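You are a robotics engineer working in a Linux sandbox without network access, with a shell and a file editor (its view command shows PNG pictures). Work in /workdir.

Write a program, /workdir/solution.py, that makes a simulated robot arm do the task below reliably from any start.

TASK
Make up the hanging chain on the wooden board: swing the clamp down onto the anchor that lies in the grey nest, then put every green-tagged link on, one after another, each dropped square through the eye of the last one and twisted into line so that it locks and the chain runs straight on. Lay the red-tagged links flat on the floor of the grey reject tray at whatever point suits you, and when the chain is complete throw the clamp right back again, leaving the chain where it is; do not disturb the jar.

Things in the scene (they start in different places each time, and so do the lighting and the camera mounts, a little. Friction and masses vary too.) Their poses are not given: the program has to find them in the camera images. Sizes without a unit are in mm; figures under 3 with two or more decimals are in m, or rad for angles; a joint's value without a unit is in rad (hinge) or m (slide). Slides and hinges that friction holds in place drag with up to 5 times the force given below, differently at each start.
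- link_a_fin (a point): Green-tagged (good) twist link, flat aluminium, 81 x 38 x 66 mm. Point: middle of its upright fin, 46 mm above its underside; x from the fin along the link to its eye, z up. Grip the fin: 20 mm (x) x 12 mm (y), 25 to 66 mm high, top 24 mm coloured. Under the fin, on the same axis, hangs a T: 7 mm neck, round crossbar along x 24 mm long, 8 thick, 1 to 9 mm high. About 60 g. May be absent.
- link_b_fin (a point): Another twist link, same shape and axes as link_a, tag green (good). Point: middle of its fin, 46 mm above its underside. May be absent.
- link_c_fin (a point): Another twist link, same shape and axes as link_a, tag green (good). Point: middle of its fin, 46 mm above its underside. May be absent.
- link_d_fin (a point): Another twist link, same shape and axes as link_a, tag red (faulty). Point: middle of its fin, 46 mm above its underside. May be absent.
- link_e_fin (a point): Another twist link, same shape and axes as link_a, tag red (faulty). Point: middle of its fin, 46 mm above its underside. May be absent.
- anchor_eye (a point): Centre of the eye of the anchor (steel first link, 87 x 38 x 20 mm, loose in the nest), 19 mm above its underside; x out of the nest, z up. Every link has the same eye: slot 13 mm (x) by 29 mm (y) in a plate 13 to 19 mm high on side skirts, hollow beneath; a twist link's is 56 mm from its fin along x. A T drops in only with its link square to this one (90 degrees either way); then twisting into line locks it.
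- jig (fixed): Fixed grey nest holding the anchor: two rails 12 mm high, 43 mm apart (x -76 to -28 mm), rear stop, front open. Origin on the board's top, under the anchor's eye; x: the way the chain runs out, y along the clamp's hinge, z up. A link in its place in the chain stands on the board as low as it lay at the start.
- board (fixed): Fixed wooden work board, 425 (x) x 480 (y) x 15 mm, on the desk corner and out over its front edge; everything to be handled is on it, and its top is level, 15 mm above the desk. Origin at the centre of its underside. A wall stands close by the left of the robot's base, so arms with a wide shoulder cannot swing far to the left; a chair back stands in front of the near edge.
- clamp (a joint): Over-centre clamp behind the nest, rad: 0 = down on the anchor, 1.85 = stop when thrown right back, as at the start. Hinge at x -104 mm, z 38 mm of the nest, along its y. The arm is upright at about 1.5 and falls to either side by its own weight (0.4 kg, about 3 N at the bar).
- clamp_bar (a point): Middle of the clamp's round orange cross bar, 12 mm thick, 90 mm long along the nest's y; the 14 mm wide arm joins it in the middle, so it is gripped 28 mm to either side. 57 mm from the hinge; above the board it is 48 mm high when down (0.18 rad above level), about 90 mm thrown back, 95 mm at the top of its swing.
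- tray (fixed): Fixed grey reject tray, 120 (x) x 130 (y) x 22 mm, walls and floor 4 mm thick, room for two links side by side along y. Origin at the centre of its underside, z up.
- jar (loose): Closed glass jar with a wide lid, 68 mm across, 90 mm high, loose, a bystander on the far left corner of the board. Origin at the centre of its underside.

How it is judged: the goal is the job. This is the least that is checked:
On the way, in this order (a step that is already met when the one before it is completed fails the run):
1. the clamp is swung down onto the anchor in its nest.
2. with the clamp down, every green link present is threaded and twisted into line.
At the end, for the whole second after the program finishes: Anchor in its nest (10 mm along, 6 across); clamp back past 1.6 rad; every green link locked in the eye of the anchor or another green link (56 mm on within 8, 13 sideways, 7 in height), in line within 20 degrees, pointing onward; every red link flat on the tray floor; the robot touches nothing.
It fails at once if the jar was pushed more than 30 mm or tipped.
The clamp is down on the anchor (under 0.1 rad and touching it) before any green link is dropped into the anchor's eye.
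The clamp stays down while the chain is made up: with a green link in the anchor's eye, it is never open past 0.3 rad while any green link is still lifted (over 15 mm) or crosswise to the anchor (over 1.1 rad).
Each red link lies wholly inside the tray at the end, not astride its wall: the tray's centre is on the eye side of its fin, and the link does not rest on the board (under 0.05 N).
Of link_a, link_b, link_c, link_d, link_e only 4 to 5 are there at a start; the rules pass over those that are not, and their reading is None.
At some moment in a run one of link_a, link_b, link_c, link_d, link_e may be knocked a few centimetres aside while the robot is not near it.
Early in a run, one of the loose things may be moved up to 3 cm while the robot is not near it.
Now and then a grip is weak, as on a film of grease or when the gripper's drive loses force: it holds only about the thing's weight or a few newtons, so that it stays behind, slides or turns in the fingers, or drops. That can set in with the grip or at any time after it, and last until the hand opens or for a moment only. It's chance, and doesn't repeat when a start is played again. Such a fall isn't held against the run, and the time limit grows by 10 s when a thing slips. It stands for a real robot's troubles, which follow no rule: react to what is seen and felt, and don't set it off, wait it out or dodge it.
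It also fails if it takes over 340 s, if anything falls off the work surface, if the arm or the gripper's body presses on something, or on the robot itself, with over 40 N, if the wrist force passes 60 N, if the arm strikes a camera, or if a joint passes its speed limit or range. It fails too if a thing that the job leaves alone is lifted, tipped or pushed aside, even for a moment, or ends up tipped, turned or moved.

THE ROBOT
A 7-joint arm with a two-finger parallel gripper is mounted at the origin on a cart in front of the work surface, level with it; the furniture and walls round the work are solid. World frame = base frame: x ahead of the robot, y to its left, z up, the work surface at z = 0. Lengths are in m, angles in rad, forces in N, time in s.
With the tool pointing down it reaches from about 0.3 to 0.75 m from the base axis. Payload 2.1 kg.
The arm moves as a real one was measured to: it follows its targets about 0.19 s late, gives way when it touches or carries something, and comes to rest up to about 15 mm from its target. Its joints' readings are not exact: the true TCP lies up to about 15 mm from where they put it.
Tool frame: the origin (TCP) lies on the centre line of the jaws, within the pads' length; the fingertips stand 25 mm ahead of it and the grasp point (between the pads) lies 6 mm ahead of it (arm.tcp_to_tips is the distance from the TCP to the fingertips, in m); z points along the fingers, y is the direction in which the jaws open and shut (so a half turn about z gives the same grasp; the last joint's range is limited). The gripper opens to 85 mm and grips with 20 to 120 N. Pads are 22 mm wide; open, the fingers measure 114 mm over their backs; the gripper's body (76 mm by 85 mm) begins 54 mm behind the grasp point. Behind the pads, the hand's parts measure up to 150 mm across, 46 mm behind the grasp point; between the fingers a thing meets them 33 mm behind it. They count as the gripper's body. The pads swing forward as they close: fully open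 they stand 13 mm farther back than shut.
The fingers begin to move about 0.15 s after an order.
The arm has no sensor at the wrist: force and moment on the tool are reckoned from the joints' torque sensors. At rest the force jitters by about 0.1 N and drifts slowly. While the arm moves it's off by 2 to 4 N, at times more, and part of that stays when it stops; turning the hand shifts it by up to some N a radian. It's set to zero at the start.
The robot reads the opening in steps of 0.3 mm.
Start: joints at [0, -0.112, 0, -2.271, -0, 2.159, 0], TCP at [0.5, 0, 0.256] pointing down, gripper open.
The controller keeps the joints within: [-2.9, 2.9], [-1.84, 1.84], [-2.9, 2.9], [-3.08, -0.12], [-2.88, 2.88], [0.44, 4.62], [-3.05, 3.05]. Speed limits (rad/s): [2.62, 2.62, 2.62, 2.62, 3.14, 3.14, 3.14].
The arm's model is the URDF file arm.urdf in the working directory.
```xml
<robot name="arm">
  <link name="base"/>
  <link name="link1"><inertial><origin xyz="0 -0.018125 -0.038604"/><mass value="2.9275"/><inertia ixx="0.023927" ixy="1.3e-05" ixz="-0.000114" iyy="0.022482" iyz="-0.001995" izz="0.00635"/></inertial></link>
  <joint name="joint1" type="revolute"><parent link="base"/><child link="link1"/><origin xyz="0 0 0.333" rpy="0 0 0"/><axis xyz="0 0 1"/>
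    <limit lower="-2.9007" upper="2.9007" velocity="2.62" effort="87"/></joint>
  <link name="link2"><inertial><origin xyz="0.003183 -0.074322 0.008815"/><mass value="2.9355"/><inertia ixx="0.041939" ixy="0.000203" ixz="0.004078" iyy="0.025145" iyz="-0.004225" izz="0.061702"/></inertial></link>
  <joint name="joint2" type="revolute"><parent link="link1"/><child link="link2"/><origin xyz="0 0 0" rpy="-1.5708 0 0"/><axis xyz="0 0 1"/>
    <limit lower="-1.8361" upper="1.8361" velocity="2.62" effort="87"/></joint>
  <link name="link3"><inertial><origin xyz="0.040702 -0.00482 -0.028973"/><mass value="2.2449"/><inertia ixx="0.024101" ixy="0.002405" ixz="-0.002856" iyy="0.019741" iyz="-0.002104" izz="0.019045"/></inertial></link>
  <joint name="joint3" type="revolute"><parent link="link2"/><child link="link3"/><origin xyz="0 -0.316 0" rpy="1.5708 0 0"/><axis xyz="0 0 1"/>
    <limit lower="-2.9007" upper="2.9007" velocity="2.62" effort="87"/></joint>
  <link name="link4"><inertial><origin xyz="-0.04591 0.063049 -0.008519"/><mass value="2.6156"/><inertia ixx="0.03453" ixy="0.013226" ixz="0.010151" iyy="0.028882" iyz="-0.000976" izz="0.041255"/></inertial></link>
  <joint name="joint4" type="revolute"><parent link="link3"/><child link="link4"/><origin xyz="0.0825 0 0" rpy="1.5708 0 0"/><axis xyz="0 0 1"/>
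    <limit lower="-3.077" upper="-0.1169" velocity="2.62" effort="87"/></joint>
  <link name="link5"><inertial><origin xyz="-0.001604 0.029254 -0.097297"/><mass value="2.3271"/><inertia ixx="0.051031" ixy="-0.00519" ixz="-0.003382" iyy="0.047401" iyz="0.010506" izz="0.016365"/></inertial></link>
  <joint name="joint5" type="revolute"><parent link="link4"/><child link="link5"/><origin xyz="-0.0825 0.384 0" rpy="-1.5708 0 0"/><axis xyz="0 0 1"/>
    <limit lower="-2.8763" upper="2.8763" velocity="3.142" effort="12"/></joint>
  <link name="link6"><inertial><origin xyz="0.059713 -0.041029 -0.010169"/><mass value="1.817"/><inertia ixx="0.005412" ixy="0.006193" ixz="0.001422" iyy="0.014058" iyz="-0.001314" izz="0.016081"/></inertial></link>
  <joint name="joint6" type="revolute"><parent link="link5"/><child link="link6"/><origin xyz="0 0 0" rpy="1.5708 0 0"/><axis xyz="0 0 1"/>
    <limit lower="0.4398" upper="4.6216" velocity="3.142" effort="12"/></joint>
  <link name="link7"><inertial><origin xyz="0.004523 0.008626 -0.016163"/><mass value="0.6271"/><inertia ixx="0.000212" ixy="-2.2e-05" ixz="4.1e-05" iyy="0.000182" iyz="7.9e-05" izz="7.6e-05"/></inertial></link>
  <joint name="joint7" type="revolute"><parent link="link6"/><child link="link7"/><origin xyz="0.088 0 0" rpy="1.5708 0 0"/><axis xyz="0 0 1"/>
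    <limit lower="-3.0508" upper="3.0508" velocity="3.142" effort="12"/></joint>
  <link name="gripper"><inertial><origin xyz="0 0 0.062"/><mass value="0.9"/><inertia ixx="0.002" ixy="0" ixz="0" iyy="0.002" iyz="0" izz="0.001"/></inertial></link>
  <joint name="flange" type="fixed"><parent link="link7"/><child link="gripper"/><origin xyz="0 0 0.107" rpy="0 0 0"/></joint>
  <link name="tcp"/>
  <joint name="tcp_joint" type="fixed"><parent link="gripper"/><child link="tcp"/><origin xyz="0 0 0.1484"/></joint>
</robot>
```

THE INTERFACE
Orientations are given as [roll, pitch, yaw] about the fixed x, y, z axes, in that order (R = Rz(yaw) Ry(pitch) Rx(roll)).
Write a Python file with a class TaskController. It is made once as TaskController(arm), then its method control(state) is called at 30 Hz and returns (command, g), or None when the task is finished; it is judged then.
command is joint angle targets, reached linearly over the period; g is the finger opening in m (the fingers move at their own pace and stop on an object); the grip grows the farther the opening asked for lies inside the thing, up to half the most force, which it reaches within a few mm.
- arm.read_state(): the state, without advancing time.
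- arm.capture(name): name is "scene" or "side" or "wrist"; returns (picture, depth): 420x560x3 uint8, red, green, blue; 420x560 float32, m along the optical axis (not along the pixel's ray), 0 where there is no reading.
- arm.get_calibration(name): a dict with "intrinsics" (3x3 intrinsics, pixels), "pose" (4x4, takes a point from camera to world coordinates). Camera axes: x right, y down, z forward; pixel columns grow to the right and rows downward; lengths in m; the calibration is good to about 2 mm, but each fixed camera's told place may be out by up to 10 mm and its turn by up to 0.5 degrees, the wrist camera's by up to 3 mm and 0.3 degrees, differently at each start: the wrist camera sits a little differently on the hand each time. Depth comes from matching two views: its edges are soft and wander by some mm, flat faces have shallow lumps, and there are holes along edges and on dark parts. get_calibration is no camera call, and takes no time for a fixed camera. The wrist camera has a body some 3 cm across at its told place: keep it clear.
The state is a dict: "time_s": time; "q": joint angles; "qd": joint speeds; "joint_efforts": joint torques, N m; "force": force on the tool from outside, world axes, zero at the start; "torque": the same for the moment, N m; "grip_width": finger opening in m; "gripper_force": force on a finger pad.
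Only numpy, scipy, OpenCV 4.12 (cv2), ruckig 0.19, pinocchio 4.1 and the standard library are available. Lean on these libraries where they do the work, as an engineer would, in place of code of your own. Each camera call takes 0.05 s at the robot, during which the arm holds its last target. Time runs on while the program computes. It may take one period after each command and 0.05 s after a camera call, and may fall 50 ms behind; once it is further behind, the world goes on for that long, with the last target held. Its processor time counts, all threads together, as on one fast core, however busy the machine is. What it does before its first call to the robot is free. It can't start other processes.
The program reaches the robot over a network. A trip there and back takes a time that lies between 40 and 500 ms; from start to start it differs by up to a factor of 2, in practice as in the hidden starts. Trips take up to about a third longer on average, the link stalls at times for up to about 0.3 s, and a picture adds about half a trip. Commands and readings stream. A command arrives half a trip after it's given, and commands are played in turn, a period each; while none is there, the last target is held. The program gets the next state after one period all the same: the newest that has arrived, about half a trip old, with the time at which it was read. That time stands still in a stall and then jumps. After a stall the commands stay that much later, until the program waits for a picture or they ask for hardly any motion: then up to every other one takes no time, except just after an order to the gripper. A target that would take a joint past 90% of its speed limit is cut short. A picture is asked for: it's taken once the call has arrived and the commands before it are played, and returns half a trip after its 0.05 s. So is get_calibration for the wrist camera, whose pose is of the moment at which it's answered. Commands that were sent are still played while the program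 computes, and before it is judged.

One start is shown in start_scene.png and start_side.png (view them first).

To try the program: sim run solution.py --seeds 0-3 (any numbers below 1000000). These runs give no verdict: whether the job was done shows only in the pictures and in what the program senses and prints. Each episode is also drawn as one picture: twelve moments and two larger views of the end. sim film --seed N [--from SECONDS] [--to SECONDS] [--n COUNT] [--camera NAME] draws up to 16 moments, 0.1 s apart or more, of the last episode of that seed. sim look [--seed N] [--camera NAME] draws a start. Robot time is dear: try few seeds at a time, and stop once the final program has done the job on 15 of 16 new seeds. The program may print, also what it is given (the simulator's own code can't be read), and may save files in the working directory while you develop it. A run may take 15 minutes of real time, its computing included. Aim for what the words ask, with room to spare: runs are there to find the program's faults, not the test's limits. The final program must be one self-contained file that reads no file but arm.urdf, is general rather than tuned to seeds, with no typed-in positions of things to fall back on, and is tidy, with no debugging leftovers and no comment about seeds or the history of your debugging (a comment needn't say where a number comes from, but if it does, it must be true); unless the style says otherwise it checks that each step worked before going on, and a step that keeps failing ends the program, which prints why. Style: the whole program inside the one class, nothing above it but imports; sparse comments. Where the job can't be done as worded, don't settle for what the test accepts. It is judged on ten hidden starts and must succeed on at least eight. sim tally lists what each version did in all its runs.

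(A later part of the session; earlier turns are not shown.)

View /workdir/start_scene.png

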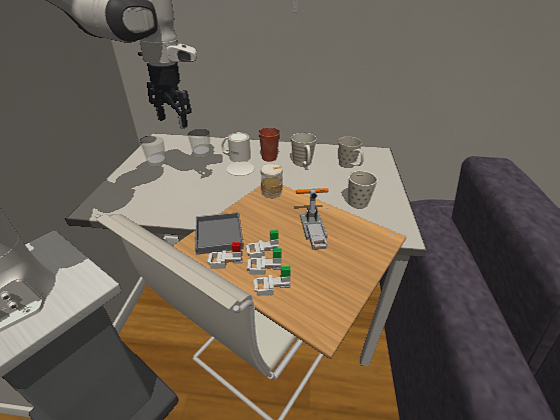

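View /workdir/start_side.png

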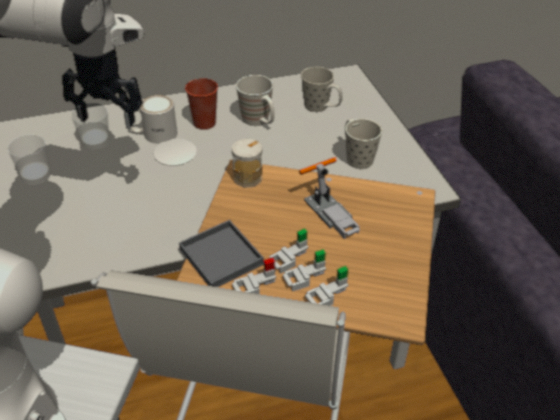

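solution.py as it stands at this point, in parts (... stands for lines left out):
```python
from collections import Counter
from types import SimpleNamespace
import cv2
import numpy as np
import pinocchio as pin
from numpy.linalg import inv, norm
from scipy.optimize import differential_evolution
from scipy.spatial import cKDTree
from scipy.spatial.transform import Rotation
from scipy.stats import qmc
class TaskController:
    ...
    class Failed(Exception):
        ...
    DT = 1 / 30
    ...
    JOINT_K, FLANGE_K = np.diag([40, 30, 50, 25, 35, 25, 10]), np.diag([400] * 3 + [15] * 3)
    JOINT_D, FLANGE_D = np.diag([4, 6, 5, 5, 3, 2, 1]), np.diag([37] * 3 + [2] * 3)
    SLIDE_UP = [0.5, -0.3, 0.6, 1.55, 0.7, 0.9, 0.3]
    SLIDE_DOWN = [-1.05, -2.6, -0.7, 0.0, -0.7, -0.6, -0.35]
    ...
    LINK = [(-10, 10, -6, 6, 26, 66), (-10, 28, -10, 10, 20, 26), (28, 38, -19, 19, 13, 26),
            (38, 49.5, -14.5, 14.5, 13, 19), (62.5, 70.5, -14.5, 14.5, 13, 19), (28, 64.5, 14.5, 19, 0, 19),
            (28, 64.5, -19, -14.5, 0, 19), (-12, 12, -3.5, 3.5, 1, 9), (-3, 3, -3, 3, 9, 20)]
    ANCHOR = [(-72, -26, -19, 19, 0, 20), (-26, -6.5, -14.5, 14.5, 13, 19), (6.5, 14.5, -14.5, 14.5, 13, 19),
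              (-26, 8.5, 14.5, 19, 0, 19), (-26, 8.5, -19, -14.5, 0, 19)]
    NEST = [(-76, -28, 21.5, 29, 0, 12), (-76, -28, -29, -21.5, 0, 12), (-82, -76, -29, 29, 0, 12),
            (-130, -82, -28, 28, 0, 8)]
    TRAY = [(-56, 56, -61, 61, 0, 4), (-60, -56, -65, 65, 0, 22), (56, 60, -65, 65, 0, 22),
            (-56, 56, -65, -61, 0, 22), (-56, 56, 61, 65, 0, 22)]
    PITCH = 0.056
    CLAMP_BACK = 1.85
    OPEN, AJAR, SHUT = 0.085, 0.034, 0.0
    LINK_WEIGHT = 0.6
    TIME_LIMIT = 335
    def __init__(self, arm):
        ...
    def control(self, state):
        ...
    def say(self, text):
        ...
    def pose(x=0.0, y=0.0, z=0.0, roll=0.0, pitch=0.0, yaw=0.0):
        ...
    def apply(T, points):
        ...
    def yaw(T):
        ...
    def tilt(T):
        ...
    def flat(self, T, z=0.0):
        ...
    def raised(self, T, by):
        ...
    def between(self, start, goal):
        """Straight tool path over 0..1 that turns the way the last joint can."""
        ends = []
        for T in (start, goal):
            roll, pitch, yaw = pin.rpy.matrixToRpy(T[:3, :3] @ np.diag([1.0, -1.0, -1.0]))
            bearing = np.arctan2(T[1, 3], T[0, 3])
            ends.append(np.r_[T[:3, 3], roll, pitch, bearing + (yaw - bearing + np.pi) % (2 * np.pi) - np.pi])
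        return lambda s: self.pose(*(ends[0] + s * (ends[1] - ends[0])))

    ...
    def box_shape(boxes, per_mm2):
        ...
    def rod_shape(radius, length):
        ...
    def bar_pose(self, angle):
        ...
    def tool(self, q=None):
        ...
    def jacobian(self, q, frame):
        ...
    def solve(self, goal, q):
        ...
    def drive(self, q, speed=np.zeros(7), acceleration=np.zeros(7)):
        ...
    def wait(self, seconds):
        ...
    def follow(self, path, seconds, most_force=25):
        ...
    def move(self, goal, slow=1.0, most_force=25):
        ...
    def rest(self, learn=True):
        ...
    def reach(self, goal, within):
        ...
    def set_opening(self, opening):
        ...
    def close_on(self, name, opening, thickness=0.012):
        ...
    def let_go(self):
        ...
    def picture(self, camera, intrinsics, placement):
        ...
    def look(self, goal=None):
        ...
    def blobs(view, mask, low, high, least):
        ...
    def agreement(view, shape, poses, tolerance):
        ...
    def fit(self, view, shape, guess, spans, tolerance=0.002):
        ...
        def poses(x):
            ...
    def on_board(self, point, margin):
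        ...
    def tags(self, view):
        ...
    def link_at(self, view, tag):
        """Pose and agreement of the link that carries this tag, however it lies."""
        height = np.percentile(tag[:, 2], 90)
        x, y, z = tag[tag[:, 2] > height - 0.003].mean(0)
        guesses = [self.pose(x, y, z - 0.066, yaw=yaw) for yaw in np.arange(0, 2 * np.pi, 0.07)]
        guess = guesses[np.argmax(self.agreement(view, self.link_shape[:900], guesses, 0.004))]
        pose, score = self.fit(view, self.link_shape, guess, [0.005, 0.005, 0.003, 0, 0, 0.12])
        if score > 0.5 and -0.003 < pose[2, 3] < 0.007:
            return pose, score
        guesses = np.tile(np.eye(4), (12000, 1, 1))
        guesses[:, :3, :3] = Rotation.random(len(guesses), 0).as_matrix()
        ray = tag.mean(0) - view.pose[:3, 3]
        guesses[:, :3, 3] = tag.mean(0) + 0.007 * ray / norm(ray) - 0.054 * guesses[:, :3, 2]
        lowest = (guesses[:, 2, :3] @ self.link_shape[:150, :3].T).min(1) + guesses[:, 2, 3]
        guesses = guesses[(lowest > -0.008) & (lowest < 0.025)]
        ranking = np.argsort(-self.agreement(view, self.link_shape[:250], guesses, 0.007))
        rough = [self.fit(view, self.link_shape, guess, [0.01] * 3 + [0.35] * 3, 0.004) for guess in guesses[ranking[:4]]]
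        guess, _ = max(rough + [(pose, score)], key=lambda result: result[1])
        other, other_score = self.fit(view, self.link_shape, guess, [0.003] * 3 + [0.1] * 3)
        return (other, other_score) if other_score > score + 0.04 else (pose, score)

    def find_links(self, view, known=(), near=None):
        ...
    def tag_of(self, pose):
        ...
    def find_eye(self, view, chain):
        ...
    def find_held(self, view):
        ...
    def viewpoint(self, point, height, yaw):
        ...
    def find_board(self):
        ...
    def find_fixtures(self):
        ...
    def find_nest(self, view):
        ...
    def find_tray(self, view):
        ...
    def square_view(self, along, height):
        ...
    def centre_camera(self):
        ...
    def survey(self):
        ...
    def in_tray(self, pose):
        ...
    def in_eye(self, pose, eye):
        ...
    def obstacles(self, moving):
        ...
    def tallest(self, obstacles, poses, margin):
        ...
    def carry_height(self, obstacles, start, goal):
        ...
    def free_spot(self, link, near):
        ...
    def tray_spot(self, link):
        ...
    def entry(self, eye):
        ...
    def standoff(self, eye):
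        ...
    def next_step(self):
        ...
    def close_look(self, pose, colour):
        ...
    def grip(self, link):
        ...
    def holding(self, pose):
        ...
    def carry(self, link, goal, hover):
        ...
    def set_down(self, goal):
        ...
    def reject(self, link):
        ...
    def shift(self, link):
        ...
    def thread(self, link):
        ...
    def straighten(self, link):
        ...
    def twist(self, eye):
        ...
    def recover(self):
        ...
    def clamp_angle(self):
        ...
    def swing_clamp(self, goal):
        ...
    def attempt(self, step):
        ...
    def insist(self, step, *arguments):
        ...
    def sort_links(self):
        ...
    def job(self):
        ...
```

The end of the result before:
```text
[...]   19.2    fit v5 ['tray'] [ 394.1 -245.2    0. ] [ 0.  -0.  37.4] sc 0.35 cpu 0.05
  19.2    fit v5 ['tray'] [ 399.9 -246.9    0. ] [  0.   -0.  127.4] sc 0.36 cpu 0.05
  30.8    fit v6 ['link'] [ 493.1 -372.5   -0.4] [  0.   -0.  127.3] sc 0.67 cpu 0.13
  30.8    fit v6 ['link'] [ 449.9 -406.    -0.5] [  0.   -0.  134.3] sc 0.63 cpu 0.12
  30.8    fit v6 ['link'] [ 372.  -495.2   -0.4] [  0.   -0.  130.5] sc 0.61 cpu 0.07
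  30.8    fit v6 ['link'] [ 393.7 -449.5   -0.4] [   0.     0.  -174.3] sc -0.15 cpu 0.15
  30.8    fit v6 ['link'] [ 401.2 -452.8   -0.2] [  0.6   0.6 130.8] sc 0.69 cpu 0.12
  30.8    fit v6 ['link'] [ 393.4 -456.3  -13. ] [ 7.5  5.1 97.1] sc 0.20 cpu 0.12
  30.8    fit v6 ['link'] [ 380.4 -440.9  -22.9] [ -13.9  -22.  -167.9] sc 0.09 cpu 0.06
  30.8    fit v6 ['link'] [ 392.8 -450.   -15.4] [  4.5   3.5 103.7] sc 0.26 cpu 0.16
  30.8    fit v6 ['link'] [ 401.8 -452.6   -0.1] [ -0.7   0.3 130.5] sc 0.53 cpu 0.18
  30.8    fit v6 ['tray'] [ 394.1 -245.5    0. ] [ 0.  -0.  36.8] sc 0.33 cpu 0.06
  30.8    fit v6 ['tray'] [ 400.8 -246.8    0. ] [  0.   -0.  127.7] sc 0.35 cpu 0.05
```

```bash
cd /workdir; sed -i 's/if score > 0.5 and -0.003/if score > 0.38 and -0.003/' solution.py; python3 mkdev.py; time sim run dev.py --seeds 0; cat $(ls -t d/run_*.txt | head -1)
```

```text
seed 0: ran (9.71 s)
  peaks (forces smoothed over 0.04 s; joint_speed as a share of its limit): {'wrist_N': 0.06, 'joint_speed': 0.0}
  printed:
    [  0.7 s] out of reach
    [  1.9 s] while recovering: out of reach
    [  2.8 s] while recovering: out of reach
    [  2.8 s] out of reach
    [  3.7 s] while recovering: out of reach
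    [  4.6 s] while recovering: out of reach
    [  4.6 s] out of reach
    [  5.5 s] while recovering: out of reach
    [  6.4 s] while recovering: out of reach
    [  6.4 s] out of reach
    [  7.3 s] while recovering: out of reach
    [  8.2 s] while recovering: out of reach
    [  8.2 s] giving up: out of reach
    d/run_17286055 lag 0.24 [ 0.5  -0.3   0.6   1.55  0.7   0.9   0.3 ] [-1.05 -2.6  -0.7   0.   -0.7  -0.6  -0.35] [ -79.6   15.5 -116.6]
seed 0 drawn, picture: /workdir/pics/film_8_0.png
1 run
   0.7 ## out of reach
   1.3   rest 0 err [-0.2 -0.  -1. ] q [ 0.  2. -0. -0.  0.  0. -0.] F [ 0.5 -0.1  0.6]
   1.9 ## while recovering: out of reach
   2.2   rest 0 err [ 0.  0. -0.] q [ 0.  0. -0.  0. -0.  0. -0.] F [0.6 0.1 0.3]
   2.8 ## while recovering: out of reach
   2.8 ## out of reach
   3.1   rest 0 err [ 0. -0. -0.] q [-0.  0. -0.  0. -0. -0.  0.] F [ 0.9 -0.   0.4]
   3.7 ## while recovering: out of reach
   4.0   rest 0 err [-0.  0. -0.] q [ 0.  0.  0. -0.  0. -0.  0.] F [0.9 0.1 0.4]
   4.6 ## while recovering: out of reach
   4.6 ## out of reach
   5.0   rest 0 err [-0. -0. -0.] q [-0. -0.  0. -0.  0. -0. -0.] F [0.8 0.  0.5]
   5.5 ## while recovering: out of reach
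   5.9   rest 0 err [ 0. -0. -0.] q [ 0.  0. -0. -0.  0.  0.  0.] F [0.8 0.2 0.5]
   6.4 ## while recovering: out of reach
   6.4 ## out of reach
   6.8   rest 0 err [-0. -0.  0.] q [-0. -0.  0. -0. -0.  0. -0.] F [ 0.7 -0.1  0.4]
   7.3 ## while recovering: out of reach
   7.7   rest 0 err [ 0. -0.  0.] q [ 0. -0. -0. -0.  0.  0. -0.] F [0.8 0.1 0.1]
   8.2 ## while recovering: out of reach
   8.2 ## giving up: out of reach

real	0m33.025s
user	0m0.058s
sys	0m0.018s
```

```bash
cd /workdir; sed -i 's/np.r_\[T\[:3, 3\], roll, pitch,/np.r_[T[:3, 3], roll + np.pi, pitch,/' solution.py; grep -n "roll + np.pi" solution.py; python3 mkdev.py; time sim run dev.py --seeds 0; cat $(ls -t d/run_*.txt | head -1)
```

```text
115:            ends.append(np.r_[T[:3, 3], roll + np.pi, pitch, bearing + (yaw - bearing + np.pi) % (2 * np.pi) - np.pi])
seed 0: ran (120.52 s, 1.77 s of it while the program computed)
  peaks (forces smoothed over 0.04 s; joint_speed as a share of its limit): {'wrist_N': 11.63, 'joint_speed': 0.51}
  printed:
    [  8.4 s] swing the clamp down
    [ 23.3 s] put a green link on
    [ 44.9 s] lay a red link in the tray
    [ 61.6 s] put a green link on
    [ 82.5 s] put a green link on
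    [103.5 s] throw the clamp back
    [118.6 s] done: 3 green on the chain, 1 red in the tray
    d/run_18443192 lag 0.24 [ 0.48 -0.26  0.6   1.62  0.81  0.91  0.29] [-1.1  -2.56 -0.7   0.18 -0.75 -0.56 -0.33] [ -82.    15.7 -116.6]
    anchor [2.3 0.2 0. ] [ 0.   0.  -0.1]
    chain [ 3.6  7.6 -0.6] [ 0.   0.  -1.4]
    chain [0.3 1.2 0. ] [ 0.  -0.   0.8]
    chain [-0.3  2.3 -0.3] [ 0.   0.  -0.6]
    tray [-34.5 -21.6   3.4] [ 0.  -0.   0.6]
seed 0 drawn, picture: /workdir/pics/film_9_0.png
1 run
   3.1   rest 1 err [-0.1 -0.1 -0.3] q [ 0.5  0.  -0.7 -0.6  0.   0.5 -0.1] F [ 3.  -0.1 -1.4]
   3.1    fit v2 [] [ 731.8 -359.8    0. ] [ 0.  -0.  41.2] sc -0.40 cpu 0.05
   3.1    fit v2 [] [ 530.1 -503.1    0. ] [   0.     0.  -144.1] sc 0.68 cpu 0.06
   3.1    fit v2 ['tray'] [ 408.4 -253.4   -0. ] [ 0.  -0.  37.2] sc 0.69 cpu 0.06
   3.1    fit v2 ['tray'] [ 400.6 -251.4    0. ] [  0.   -0.  127.3] sc 0.80 cpu 0.08
   5.7   rest 1 err [0.  0.7 0.1] q [ 0.3 -0.9 -0.  -1.1  1.8 -0.8 -1.9] F [-4.5  0.1 -0.3]
   5.7    fit v3 ['anchor'] [ 531.7 -495.2    0. ] [   0.     0.  -143.7] sc 0.83 cpu 0.07
   5.7    fit v3 ['anchor'] [ 532.  -495.1   -0.4] [   0.     0.  -143.3] sc 0.71 cpu 0.08
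   8.4   rest 1 err [ 0.  -0.2 -0.9] q [-0.4  1.7  0.   0.4  1.   1.3  0.3] F [ 3.5 -1.6  0.9]
   8.4    fit v4 ['anchor'] [ 531.6 -498.     0. ] [   0.     0.  -144.1] sc 0.85 cpu 0.06
   8.4    fit v4 ['anchor'] [ 531.8 -498.4   -0.3] [   0.     0.  -143.3] sc 0.72 cpu 0.14
   8.4    fit v4 ['nest'] [ 533.5 -496.9    0. ] [   0.     0.  -143.3] sc 0.55 cpu 0.12
   8.4 ## swing the clamp down
  10.4   rest 1 err [ 0.4  0.1 -0.3] q [ 0.4  1.9 -0.   2.6  0.  -1.2 -0.2] F [ 2.1 -3.5 -0.2]
  10.4    fit v5 ['bar'] [ 636.4 -418.7   89.3] [   0.     0.  -143.3] sc 0.68 cpu 0.05
  12.1   rest 1 err [-0.1 -0.3 -0.2] q [-0.4  0.5 -0.   0.3 -0.2  0.   0. ] F [ 4.4 -3.2 -1.2]
  13.3   rest 0 err [0.  0.2 0.2] q [ 0.3 -0.6  0.  -0.6 -0.   0.2 -0.1] F [ 4.1 -2.8  1. ]
  17.4   rest 0 err [2.4 2.9 3.7] q [ 3.7 -6.5  1.7 -1.4  0.5 -3.8  7.1] F [ 4.  -0.4  1.9]
  20.5   rest 1 err [-0.4 -0.3  0. ] q [ 0.1 -0.3  0.1 -0.3 -2.9 -0.2  0.5] F [ 2.6 -1.7 -1.8]
  20.5    fit v6 ['bar'] [ 571.3 -465.4   47.5] [   0.     0.  -143.3] sc 0.68 cpu 0.06
  23.3   rest 1 err [-1.9  1.1  1. ] q [ 0.5 -8.4  0.  -9.1 -3.6  2.2  1.5] F [ 3.6 -2.9 -1.9]
  23.3    fit v7 ['link'] [ 367.1 -500.6   -0.6] [  0.   -0.  129.7] sc 0.44 cpu 0.16
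  23.3    fit v7 ['link'] [ 489.9 -377.9   -0.5] [  0.   -0.  126.6] sc 0.46 cpu 0.11
  23.3    fit v7 ['link'] [ 445.8 -411.3   -0.6] [  0.   -0.  133.6] sc 0.42 cpu 0.16
  23.3    fit v7 ['link'] [ 396.9 -458.7   -0.6] [  0.   -0.  128.6] sc 0.41 cpu 0.14
  23.3 ## put a green link on
  25.8   rest 1 err [ 0.7 -0.4  0.4] q [ 0.2  1.1  0.   2.7  0.8 -0.8 -0. ] F [ 2.5 -2.   1.7]
  25.8    fit v8 ['link'] [ 448.5 -404.9   -0.4] [  0.  -0. 134.] sc 0.59 cpu 0.11
  27.4   rest 1 err [ 0.3 -0.5  0.5] q [-0.3 -0.2 -0.   0.7  0.3  0.4 -0.4] F [ 3.7 -2.2 -0.7]
  28.8   rest 0 err [ 0.8 -0.6  0.2] q [ 0.1  2.1  0.   4.3  0.2 -2.7 -0. ] F [ 3.4 -1.  -0. ]
  30.8   rest 1 err [-0.7  0.7 -0.3] q [ 0.1 -1.2  0.  -2.8 -0.3  0.5  0.2] F [ 4.5 -1.8 -2. ]
  30.8    fit v9 ['link'] [ 447.7 -401.6   31.6] [ -0.9  -0.1 134. ] sc 0.64 cpu 0.20
  30.8   held [ 1.9 -1.8  0.4] [-1.  0. -0.] at [ 447.7 -401.6   31.6] [ -0.9  -0.1 134. ] w 11.1 F 59
  33.0   rest 1 err [ 0.4 -0.5 -0.5] q [-0.   2.4 -0.   2.6 -0.1  0.6  0.5] F [ 1.3 -2.8  0.3]
  33.0    fit v10 ['link'] [ 501.9 -518.5   33.6] [  0.1   0.2 126.8] sc 0.62 cpu 0.16
  33.0   held [ 2.  -2.1  0.2] [-0.7  0.2  0.1] at [ 501.9 -518.5   33.6] [  0.1   0.2 126.8] w 11.1 F 59
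  33.0    fit v10 ['anchor'] [ 531.5 -495.2   -0.3] [   0.     0.  -143.5] sc 0.63 cpu 0.08
  34.5   rest 1 err [0.5 0.3 0. ] q [ 0.7 -0.1  0.  -0.3 -0.2  1.   0.3] F [ 2.9 -4.2 -1.2]
  35.9   rest 0 err [0.1 0.2 0.1] q [ 0.3 -0.   0.   0.4 -0.  -1.  -0.5] F [ 2.3 -4.  -0.8]
  35.9    fit v11 ['link'] [ 531.7 -494.9    6.3] [ -0.   -0.2 127.2] sc 0.65 cpu 0.23
  35.9   held [ 2.1 -2.2  0. ] [-0.7  0.   0.8] at [ 531.7 -494.9    6.3] [ -0.   -0.2 127.2] w 11.1 F 59
  37.1   rest 0 err [0.1 0.2 0.1] q [ 0.4  0.2 -0.   0.8 -0.3 -1.4  0.5] F [ 3.2 -3.1 -0.2]
  40.4   rest 0 err [ 0.8  0.4 -0.1] q [ 0.5  2.7  0.   5.1  3.9 -4.7 -1.6] F [-4.2  1.  -0.2]
  44.9   rest 1 err [-0.9  0.3  0.1] q [-0.7 -2.8  0.  -3.3  0.3  0.4  1.4] F [ 2.1 -3.  -2.9]
  44.9    fit v12 ['link'] [ 366.9 -500.6   -0.7] [  0.   -0.  129.2] sc 0.41 cpu 0.10
  44.9    fit v12 ['link'] [ 531.6 -505.    -0.9] [   0.     0.  -144.4] sc 0.49 cpu 0.10
  44.9    fit v12 ['link'] [ 445.2 -386.9   -0.5] [  0.   -0.  106.8] sc 0.39 cpu 0.10
  44.9    fit v12 ['link'] [ 397.  -458.1   -0.7] [  0.   -0.  128.7] sc 0.41 cpu 0.12
  44.9 ## lay a red link in the tray
  47.3   rest 1 err [ 0.4 -0.4  0.3] q [ 0.   1.2 -0.   3.1  0.2 -2.6 -0.1] F [3.  0.3 0.5]
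  47.3    fit v13 ['link'] [ 399.5 -452.4   -0.3] [  0.   -0.  130.2] sc 0.59 cpu 0.11
  48.8   rest 1 err [ 0.  -0.1  0.2] q [-0.1 -0.1 -0.   0.7  0.1 -1.   0.1] F [ 3.2 -2.6  0.5]
  50.0   rest 0 err [ 0.6 -0.5  0.2] q [ 0.2  1.1  0.   2.7  0.5 -1.3 -1.8] F [ 3.3 -2.6  0.2]
  52.2   rest 1 err [ 0.3 -0.2  0.7] q [ 0.1 -0.5  0.   1.1  0.1 -1.  -0.2] F [ 1.9 -3.8 -4.6]
  52.2    fit v14 ['link'] [ 401.4 -453.3   73.4] [ -0.2   4.  129.7] sc 0.62 cpu 0.17
  52.2   held [-1.5 -0.7 -0.9] [-0.3  3.9 -0.5] at [ 401.4 -453.3   73.4] [ -0.2   4.  129.7] w 11.1 F 63
  55.2   rest 1 err [ 0.4 -0.5 -0. ] q [-0.4  1.   0.   1.3 -0.3  0.4  0.2] F [ 1.1 -0.5 -1.5]
  55.2    fit v15 ['link'] [ 441.1 -257.8   30.7] [  0.1  -0.2 127.2] sc 0.63 cpu 0.17
  55.2   held [-1.5 -0.8 -1. ] [-0.6  3.8 -0.6] at [ 441.1 -257.8   30.7] [  0.1  -0.2 127.2] w 11.1 F 63
  55.2    fit v15 ['tray'] [ 400.1 -243.     0. ] [  0.   -0.  126.9] sc 0.65 cpu 0.07
  56.5   rest 1 err [-0.3 -0.5  0.4] q [-1.  -1.2  0.  -0.2 -0.5 -0.9 -1.8] F [ 2.1 -3.6 -3.8]
  57.7   rest 0 err [-0.1 -0.1  0.2] q [-0.1 -0.7  0.  -0.4 -0.4  0.  -0.2] F [ 2.7 -2.1  0.4]
  61.6   rest 1 err [-0.3  0.  -0.7] q [ 0.2 -0.1 -0.  -1.7 -1.1  1.1 -0. ] F [ 2.8 -0.6 -1.3]
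  61.6    fit v16 ['link'] [ 366.5 -500.    -0.7] [  0.   -0.  129.6] sc 0.41 cpu 0.11
  61.6    fit v16 ['link'] [ 445.1 -387.    -0.8] [  0.   -0.  106.9] sc 0.40 cpu 0.12
  61.6    fit v16 ['link'] [ 531.2 -505.1   -0.9] [   0.     0.  -144.7] sc 0.50 cpu 0.17
  61.6    fit v16 ['link'] [ 438.  -258.     3.4] [  0.   -0.  127.3] sc 0.48 cpu 0.12
  61.6 ## put a green link on
  64.0   rest 1 err [0.3 0.1 0.5] q [ 0.3 -0.7  0.   0.5  1.1 -1.1 -0.4] F [ 3.5 -2.5 -0.3]
  64.0    fit v17 ['link'] [ 369.9 -494.7   -0.5] [  0.   -0.  130.8] sc 0.58 cpu 0.09
  65.5   rest 1 err [-0.1  0.7  0.1] q [ 0.5 -1.6  0.  -2.2  0.2  0.3  0.5] F [ 2.9 -1.5  0.4]
  66.9   rest 0 err [ 0.4 -0.2  0.1] q [ 0.3  0.6  0.   1.4  0.2 -0.6 -0.4] F [ 3.5 -2.4 -0.3]
  68.8   rest 1 err [ 0.8 -0.5 -0.2] q [ 0.3  2.2  0.   3.   0.9 -0.3 -0.4] F [ 2.6 -3.6 -3.2]
  68.8    fit v18 ['link'] [ 373.2 -496.6   31.1] [ -1.2   4.4 130.5] sc 0.62 cpu 0.19
  68.8   held [-2.7 -1.  -0.5] [-1.2  4.4 -0.3] at [ 373.2 -496.6   31.1] [ -1.2   4.4 130.5] w 11.1 F 64
  70.7   rest 1 err [ 0.1  0.2 -0.2] q [ 0.3 -0.7  0.  -2.   0.   2.1 -0.1] F [ 2.8 -0.2  0.4]
  70.7    fit v19 ['link'] [ 456.  -558.2   32.6] [  0.2  -0.1 125. ] sc 0.62 cpu 0.15
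  70.7   held [-2.6 -0.8 -0.7] [-0.7  4.3 -0.6] at [ 456.  -558.2   32.6] [  0.2  -0.1 125. ] w 11.1 F 64
  70.7    fit v19 ['link'] [ 533.7 -497.9   -0.4] [   0.     0.  -145.1] sc 0.64 cpu 0.13
  72.3   rest 1 err [-0.1  0.1  0.2] q [ 0.1 -1.5 -0.  -2.2 -0.4  1.7  0.3] F [ 2.7 -4.3 -1.3]
  73.6   rest 0 err [0.3 0.2 0.1] q [ 0.4 -0.3  0.  -0.5  0.2  0.6 -0. ] F [ 1.8 -3.3 -0.3]
  73.6    fit v20 ['link'] [ 488.3 -529.6    6.3] [  0.4   0.2 125.3] sc 0.65 cpu 0.14
  73.6   held [-2.7 -0.9 -0.5] [-0.3  4.5 -0.3] at [ 488.3 -529.6    6.3] [  0.4   0.2 125.3] w 11.1 F 64
  74.8   rest 0 err [0.5 0.1 0.5] q [ 0.6 -0.7 -0.  -0.2  0.1  0.4  0.5] F [ 1.1 -2.7  0.7]
  78.1   rest 0 err [ 0.7  0.3 -0. ] q [ 0.3  2.5  0.   5.2  4.4 -5.  -1.5] F [-5.   0.1 -1.1]
  82.5   rest 1 err [-0.7 -0.  -0.6] q [-0.6  0.1 -0.  -1.1 -0.5 -0.7  0.1] F [ 3.4 -3.3 -0.7]
  82.5    fit v21 ['link'] [ 486.7 -538.5   -0.7] [   0.     0.  -143.9] sc 0.49 cpu 0.12
  82.5    fit v21 ['link'] [ 445.2 -386.6   -0.6] [  0.   -0.  106.8] sc 0.43 cpu 0.08
  82.5    fit v21 ['link'] [ 532.2 -504.9   -0.5] [   0.     0.  -144.7] sc 0.40 cpu 0.08
  82.5    fit v21 ['link'] [ 438.1 -257.4    3.4] [  0.   -0.  127.8] sc 0.47 cpu 0.09
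  82.5 ## put a green link on
  84.8   rest 1 err [ 0.4 -0.1 -0.3] q [ 0.5  2.6 -0.   3.5 -0.6 -3.1  0.3] F [ 1.7 -4.4  1.4]
  84.8    fit v22 ['link'] [ 446.9 -380.5   -0.3] [  0.   -0.  107.1] sc 0.61 cpu 0.11
  86.3   rest 1 err [-0.1 -0.3  0.1] q [-0.3  0.4  0.   1.1 -0.7 -1.2 -0.3] F [ 4.  -3.3 -0.6]
  87.5   rest 0 err [ 0.1 -0.1  0.1] q [-0.   0.1  0.   0.4  0.2 -0.2 -0.2] F [ 2.4 -3.8 -1.6]
  89.4   rest 1 err [ 0.  -0.1  0.6] q [-0.  -0.7  0.   0.8 -0.2 -1.8  0.1] F [ 2.9 -4.2 -2.1]
  89.4    fit v23 ['link'] [ 448.  -378.2   35.4] [  0.    0.  107.4] sc 0.64 cpu 0.19
  89.4   held [ 1.9 -1.8  0.2] [-0.1  0.   0.3] at [ 448.  -378.2   35.4] [  0.    0.  107.4] w 11.1 F 59
  91.7   rest 1 err [0.1 0.5 0.1] q [ 0.2 -2.   0.  -3.5  1.1  2.5 -0.8] F [ 2.7 -1.4 -0.3]
  91.7    fit v24 ['link'] [ 412.6 -592.3   38.9] [ -1.1   0.1 126.3] sc 0.62 cpu 0.17
  91.7   held [ 1.9 -2.1  0.2] [-0.6  0.   0.4] at [ 412.6 -592.3   38.9] [ -1.1   0.1 126.3] w 11.1 F 59
  91.7    fit v24 ['link'] [ 488.8 -531.2   -0.5] [   0.     0.  -143.3] sc 0.64 cpu 0.13
  93.6   rest 1 err [0.6 0.3 0.1] q [ 0.8 -0.6 -0.  -1.1  0.8  1.7  0.5] F [ 1.7 -2.7 -2.8]
  94.9   rest 0 err [0.2 0.1 0.1] q [ 0.2 -0.4 -0.  -0.7  0.3  0.7 -0.4] F [ 2.4 -1.3 -0.9]
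  94.9    fit v25 ['link'] [ 443.4 -564.8    6. ] [  0.6  -0.1 126.5] sc 0.65 cpu 0.21
  94.9   held [ 2.  -1.5  0. ] [-0.1  0.1  0.2] at [ 443.4 -564.8    6. ] [  0.6  -0.1 126.5] w 11.1 F 59
  96.1   rest 0 err [0.3 0.1 0.1] q [ 0.3 -0.1  0.   0.1  0.1  0.2  0.6] F [ 2.8 -1.8 -1.3]
  99.3   rest 0 err [ 0.4  0.1 -0.1] q [-0.1  2.  -0.   3.6  3.8 -3.5 -1.4] F [-3.1  0.7 -0.5]
 103.5   rest 1 err [-0.5 -0.1 -0.7] q [-0.6 -0.1  0.  -1.6 -0.1  0.3 -0. ] F [ 2.1 -3.5 -2.7]
 103.5    fit v26 ['link'] [ 442.5 -573.    -0.9] [   0.     0.  -144.2] sc 0.48 cpu 0.11
 103.5    fit v26 ['link'] [ 486.1 -538.4   -0.4] [   0.     0.  -143.4] sc 0.42 cpu 0.12
 103.5    fit v26 ['link'] [ 531.4 -505.3   -0.8] [   0.     0.  -144.8] sc 0.40 cpu 0.12
 103.5    fit v26 ['link'] [ 438.4 -257.8    3.3] [  0.   -0.  127.4] sc 0.48 cpu 0.16
 103.5 ## throw the clamp back
 106.0   rest 1 err [ 0.3 -0.2 -0.6] q [-0.1  1.9 -0.   1.8  0.   0.2 -0.8] F [ 3.5 -0.6  0. ]
 106.0    fit v27 ['bar'] [ 570.9 -465.3   47.6] [   0.     0.  -143.3] sc 0.65 cpu 0.04
 107.8   rest 1 err [ 0.5 -0.5 -1.1] q [-0.1  3.9  0.   3.7 -0.2 -0.1  0.6] F [ 2.5 -1.9  1.8]
 109.0   rest 0 err [-0.2  0.2  0.2] q [ 0.  -1.   0.  -1.3  0.1  0.1 -0.3] F [ 2.6 -2.9  0.7]
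 113.1   rest 0 err [-4.5 -4.1 11.3] q [  3.  -17.8 -11.    1.   -0.5 -22.9  -0.5] F [-0.  -2.7  4.2]
 116.1   rest 1 err [-0.2 -0.2  0.1] q [-0.3 -0.3 -0.1 -0.3 -0.3 -0.  -0.4] F [ 4.2 -2.  -2.1]
 116.1    fit v28 ['bar'] [ 629.6 -422.5   92.3] [   0.     0.  -143.3] sc 0.67 cpu 0.04
 118.6   rest 1 err [-1.1  1.   0.5] q [ 0.2 -5.4 -0.  -6.  -0.3  1.   0.5] F [ 3.9 -1.4 -3.7]
 118.6    fit v29 ['link'] [ 442.8 -573.    -1. ] [   0.     0.  -144.5] sc 0.46 cpu 0.10
 118.6    fit v29 ['link'] [ 531.8 -504.9   -0.6] [   0.     0.  -144.8] sc 0.44 cpu 0.11
 118.6    fit v29 ['link'] [ 486.6 -538.3   -0.6] [   0.     0.  -143.9] sc 0.44 cpu 0.07
 118.6    fit v29 ['link'] [ 438.1 -257.7    3.4] [  0.   -0.  127.5] sc 0.47 cpu 0.12
 118.6 ## done: 3 green on the chain, 1 red in the tray

real	4m51.677s
user	0m0.055s
sys	0m0.029s
```

View /workdir/pics/film_9_0.png

```bash
cd /workdir; cat > show.py <<'E'
import sys,pickle,cv2,numpy as np
l,v,b=pickle.load(open('d/run_%s.pkl'%sys.argv[1],'rb'))
im=[]
for i in map(int,sys.argv[2:]):
    x=v[i][1][...,::-1].copy();cv2.putText(x,'v%d %.1f'%(i,v[i][0]),(5,20),0,.6,(255,255,0),2);im.append(x)
while len(im)%3: im.append(im[0]*0)
cv2.imwrite('pics/w.png',np.vstack([np.hstack(im[i:i+3]) for i in range(0,len(im),3)]))
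E
python3 show.py 18443192 2 6 10 19 28 29; python3 -c "
import pickle,numpy as np
l,v,b=pickle.load(open('d/run_18443192.pkl','rb'))
for s,q,g in l[::6]:
    if 13<s['time_s']<18.5 or 109<s['time_s']<114.5: print(round(s['time_s'],2),g,round(s['grip_width'],4),round(s['gripper_force']),s['force'].round(1))
"
```

View /workdir/pics/w.png

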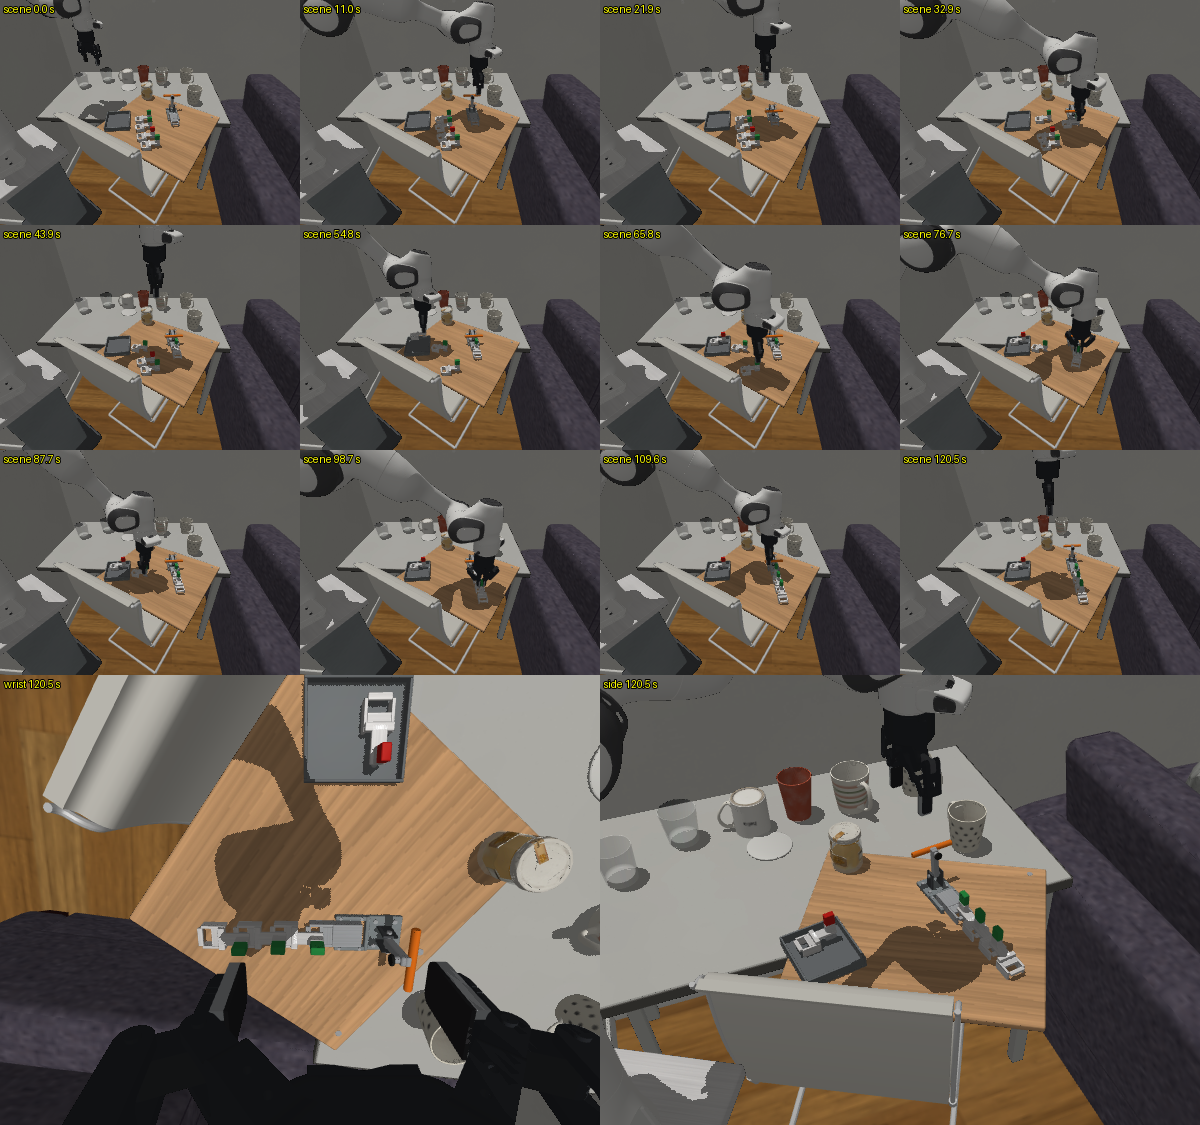

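```text
13.06 0.04 0.04 0 [ 4.6 -3.   0.4]
13.24 0.04 0.04 0 [ 4.3 -2.9  1.1]
13.46 0.0105 0.04 0 [ 4.  -2.8  0.9]
13.66 0.0105 0.0354 0 [ 4.3 -3.   0.9]
13.86 0.0105 0.0111 24 [ 4.1 -3.1  2.5]
14.04 0.0105 0.0111 24 [ 4.1 -2.7  1.5]
14.27 0.0105 0.0111 24 [ 3.5 -2.8  0.8]
14.46 0.0105 0.0111 24 [ 4.2 -2.8  0.4]
14.66 0.0105 0.0111 24 [ 4.9 -2.  -0.4]
14.87 0.0105 0.0111 24 [ 6.5 -1.2 -1.3]
15.04 0.0105 0.0111 24 [7.9 1.2 0.4]
15.26 0.0105 0.0111 24 [7.8 0.9 0.4]
15.46 0.0105 0.0111 24 [6.9 1.5 0.5]
15.66 0.0105 0.0111 23 [8.8 1.6 1.1]
15.87 0.0105 0.0111 23 [5.  2.1 2.4]
16.06 0.0105 0.0111 23 [5.2 1.8 1.3]
16.26 0.0105 0.0111 24 [3.6 0.5 3.3]
16.4 0.0105 0.0111 24 [ 1.9 -0.2  2.8]
16.65 0.0105 0.0111 24 [3.3 1.1 1.7]
16.86 0.0105 0.0111 25 [3.5 0.5 0.9]
17.05 0.0105 0.0111 25 [ 3.8 -0.8  1.3]
17.26 0.0105 0.0111 25 [ 3.8 -0.1  1.8]
17.46 0.034 0.0111 25 [ 3.7 -0.1  1.7]
17.65 0.034 0.0111 25 [ 3.6 -0.5  1.5]
17.85 0.034 0.0305 0 [ 2.5 -1.4 -0.7]
18.06 0.034 0.034 0 [ 3.4 -1.8 -0.1]
18.27 0.034 0.034 0 [ 3.2 -1.6 -0.4]
18.46 0.034 0.034 0 [ 3.5 -2.4 -0.8]
109.12 0.0105 0.04 0 [ 2.  -3.   0.8]
109.33 0.0105 0.0394 0 [ 2.4 -3.2  0.5]
109.53 0.0105 0.0111 19 [-0.7 -9.2 -1.4]
109.72 0.0105 0.0111 23 [ 2.9 -3.4  0. ]
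109.93 0.0105 0.0111 23 [ 2.9 -3.3  0. ]
110.12 0.0105 0.0111 23 [ 2.2 -2.5 -0.8]
110.33 0.0105 0.0111 23 [ 2.4 -2.9 -2.2]
110.53 0.0105 0.0111 23 [ 2.8 -3.5 -4.6]
110.72 0.0105 0.0111 23 [ 2.1 -5.  -6.2]
110.91 0.0105 0.0111 23 [ 0.9 -4.9 -7.4]
111.12 0.0105 0.0111 23 [-0.6 -4.7 -7.5]
111.32 0.0105 0.0111 22 [-2.4 -6.2 -8.5]
111.53 0.0105 0.0111 22 [-4.8 -7.8 -3.2]
111.72 0.0105 0.0111 22 [-8.5 -8.9 -1.4]
111.92 0.0105 0.0111 22 [-9.3 -5.9  1.7]
112.12 0.0105 0.0111 22 [-4.2 -5.2  4.1]
112.33 0.0105 0.0111 21 [-3.5 -3.1  6.9]
112.53 0.0105 0.0111 21 [-1.1 -2.8  5.3]
112.72 0.0105 0.0111 22 [ 0.3 -4.4  3.8]
112.92 0.0105 0.0111 22 [ 0.1 -2.7  3.8]
113.12 0.034 0.0111 22 [-0.  -2.7  4.2]
113.33 0.034 0.0111 22 [-0.1 -2.5  4.1]
113.52 0.034 0.0192 0 [ 2.6 -2.2 -1.6]
113.71 0.034 0.034 0 [ 3.  -1.7 -1.5]
113.92 0.034 0.034 0 [ 3.2 -2.6 -1.2]
114.12 0.034 0.034 0 [ 3.2 -2.5 -1.7]
114.33 0.034 0.034 0 [ 3.4 -2.  -2.4]
```

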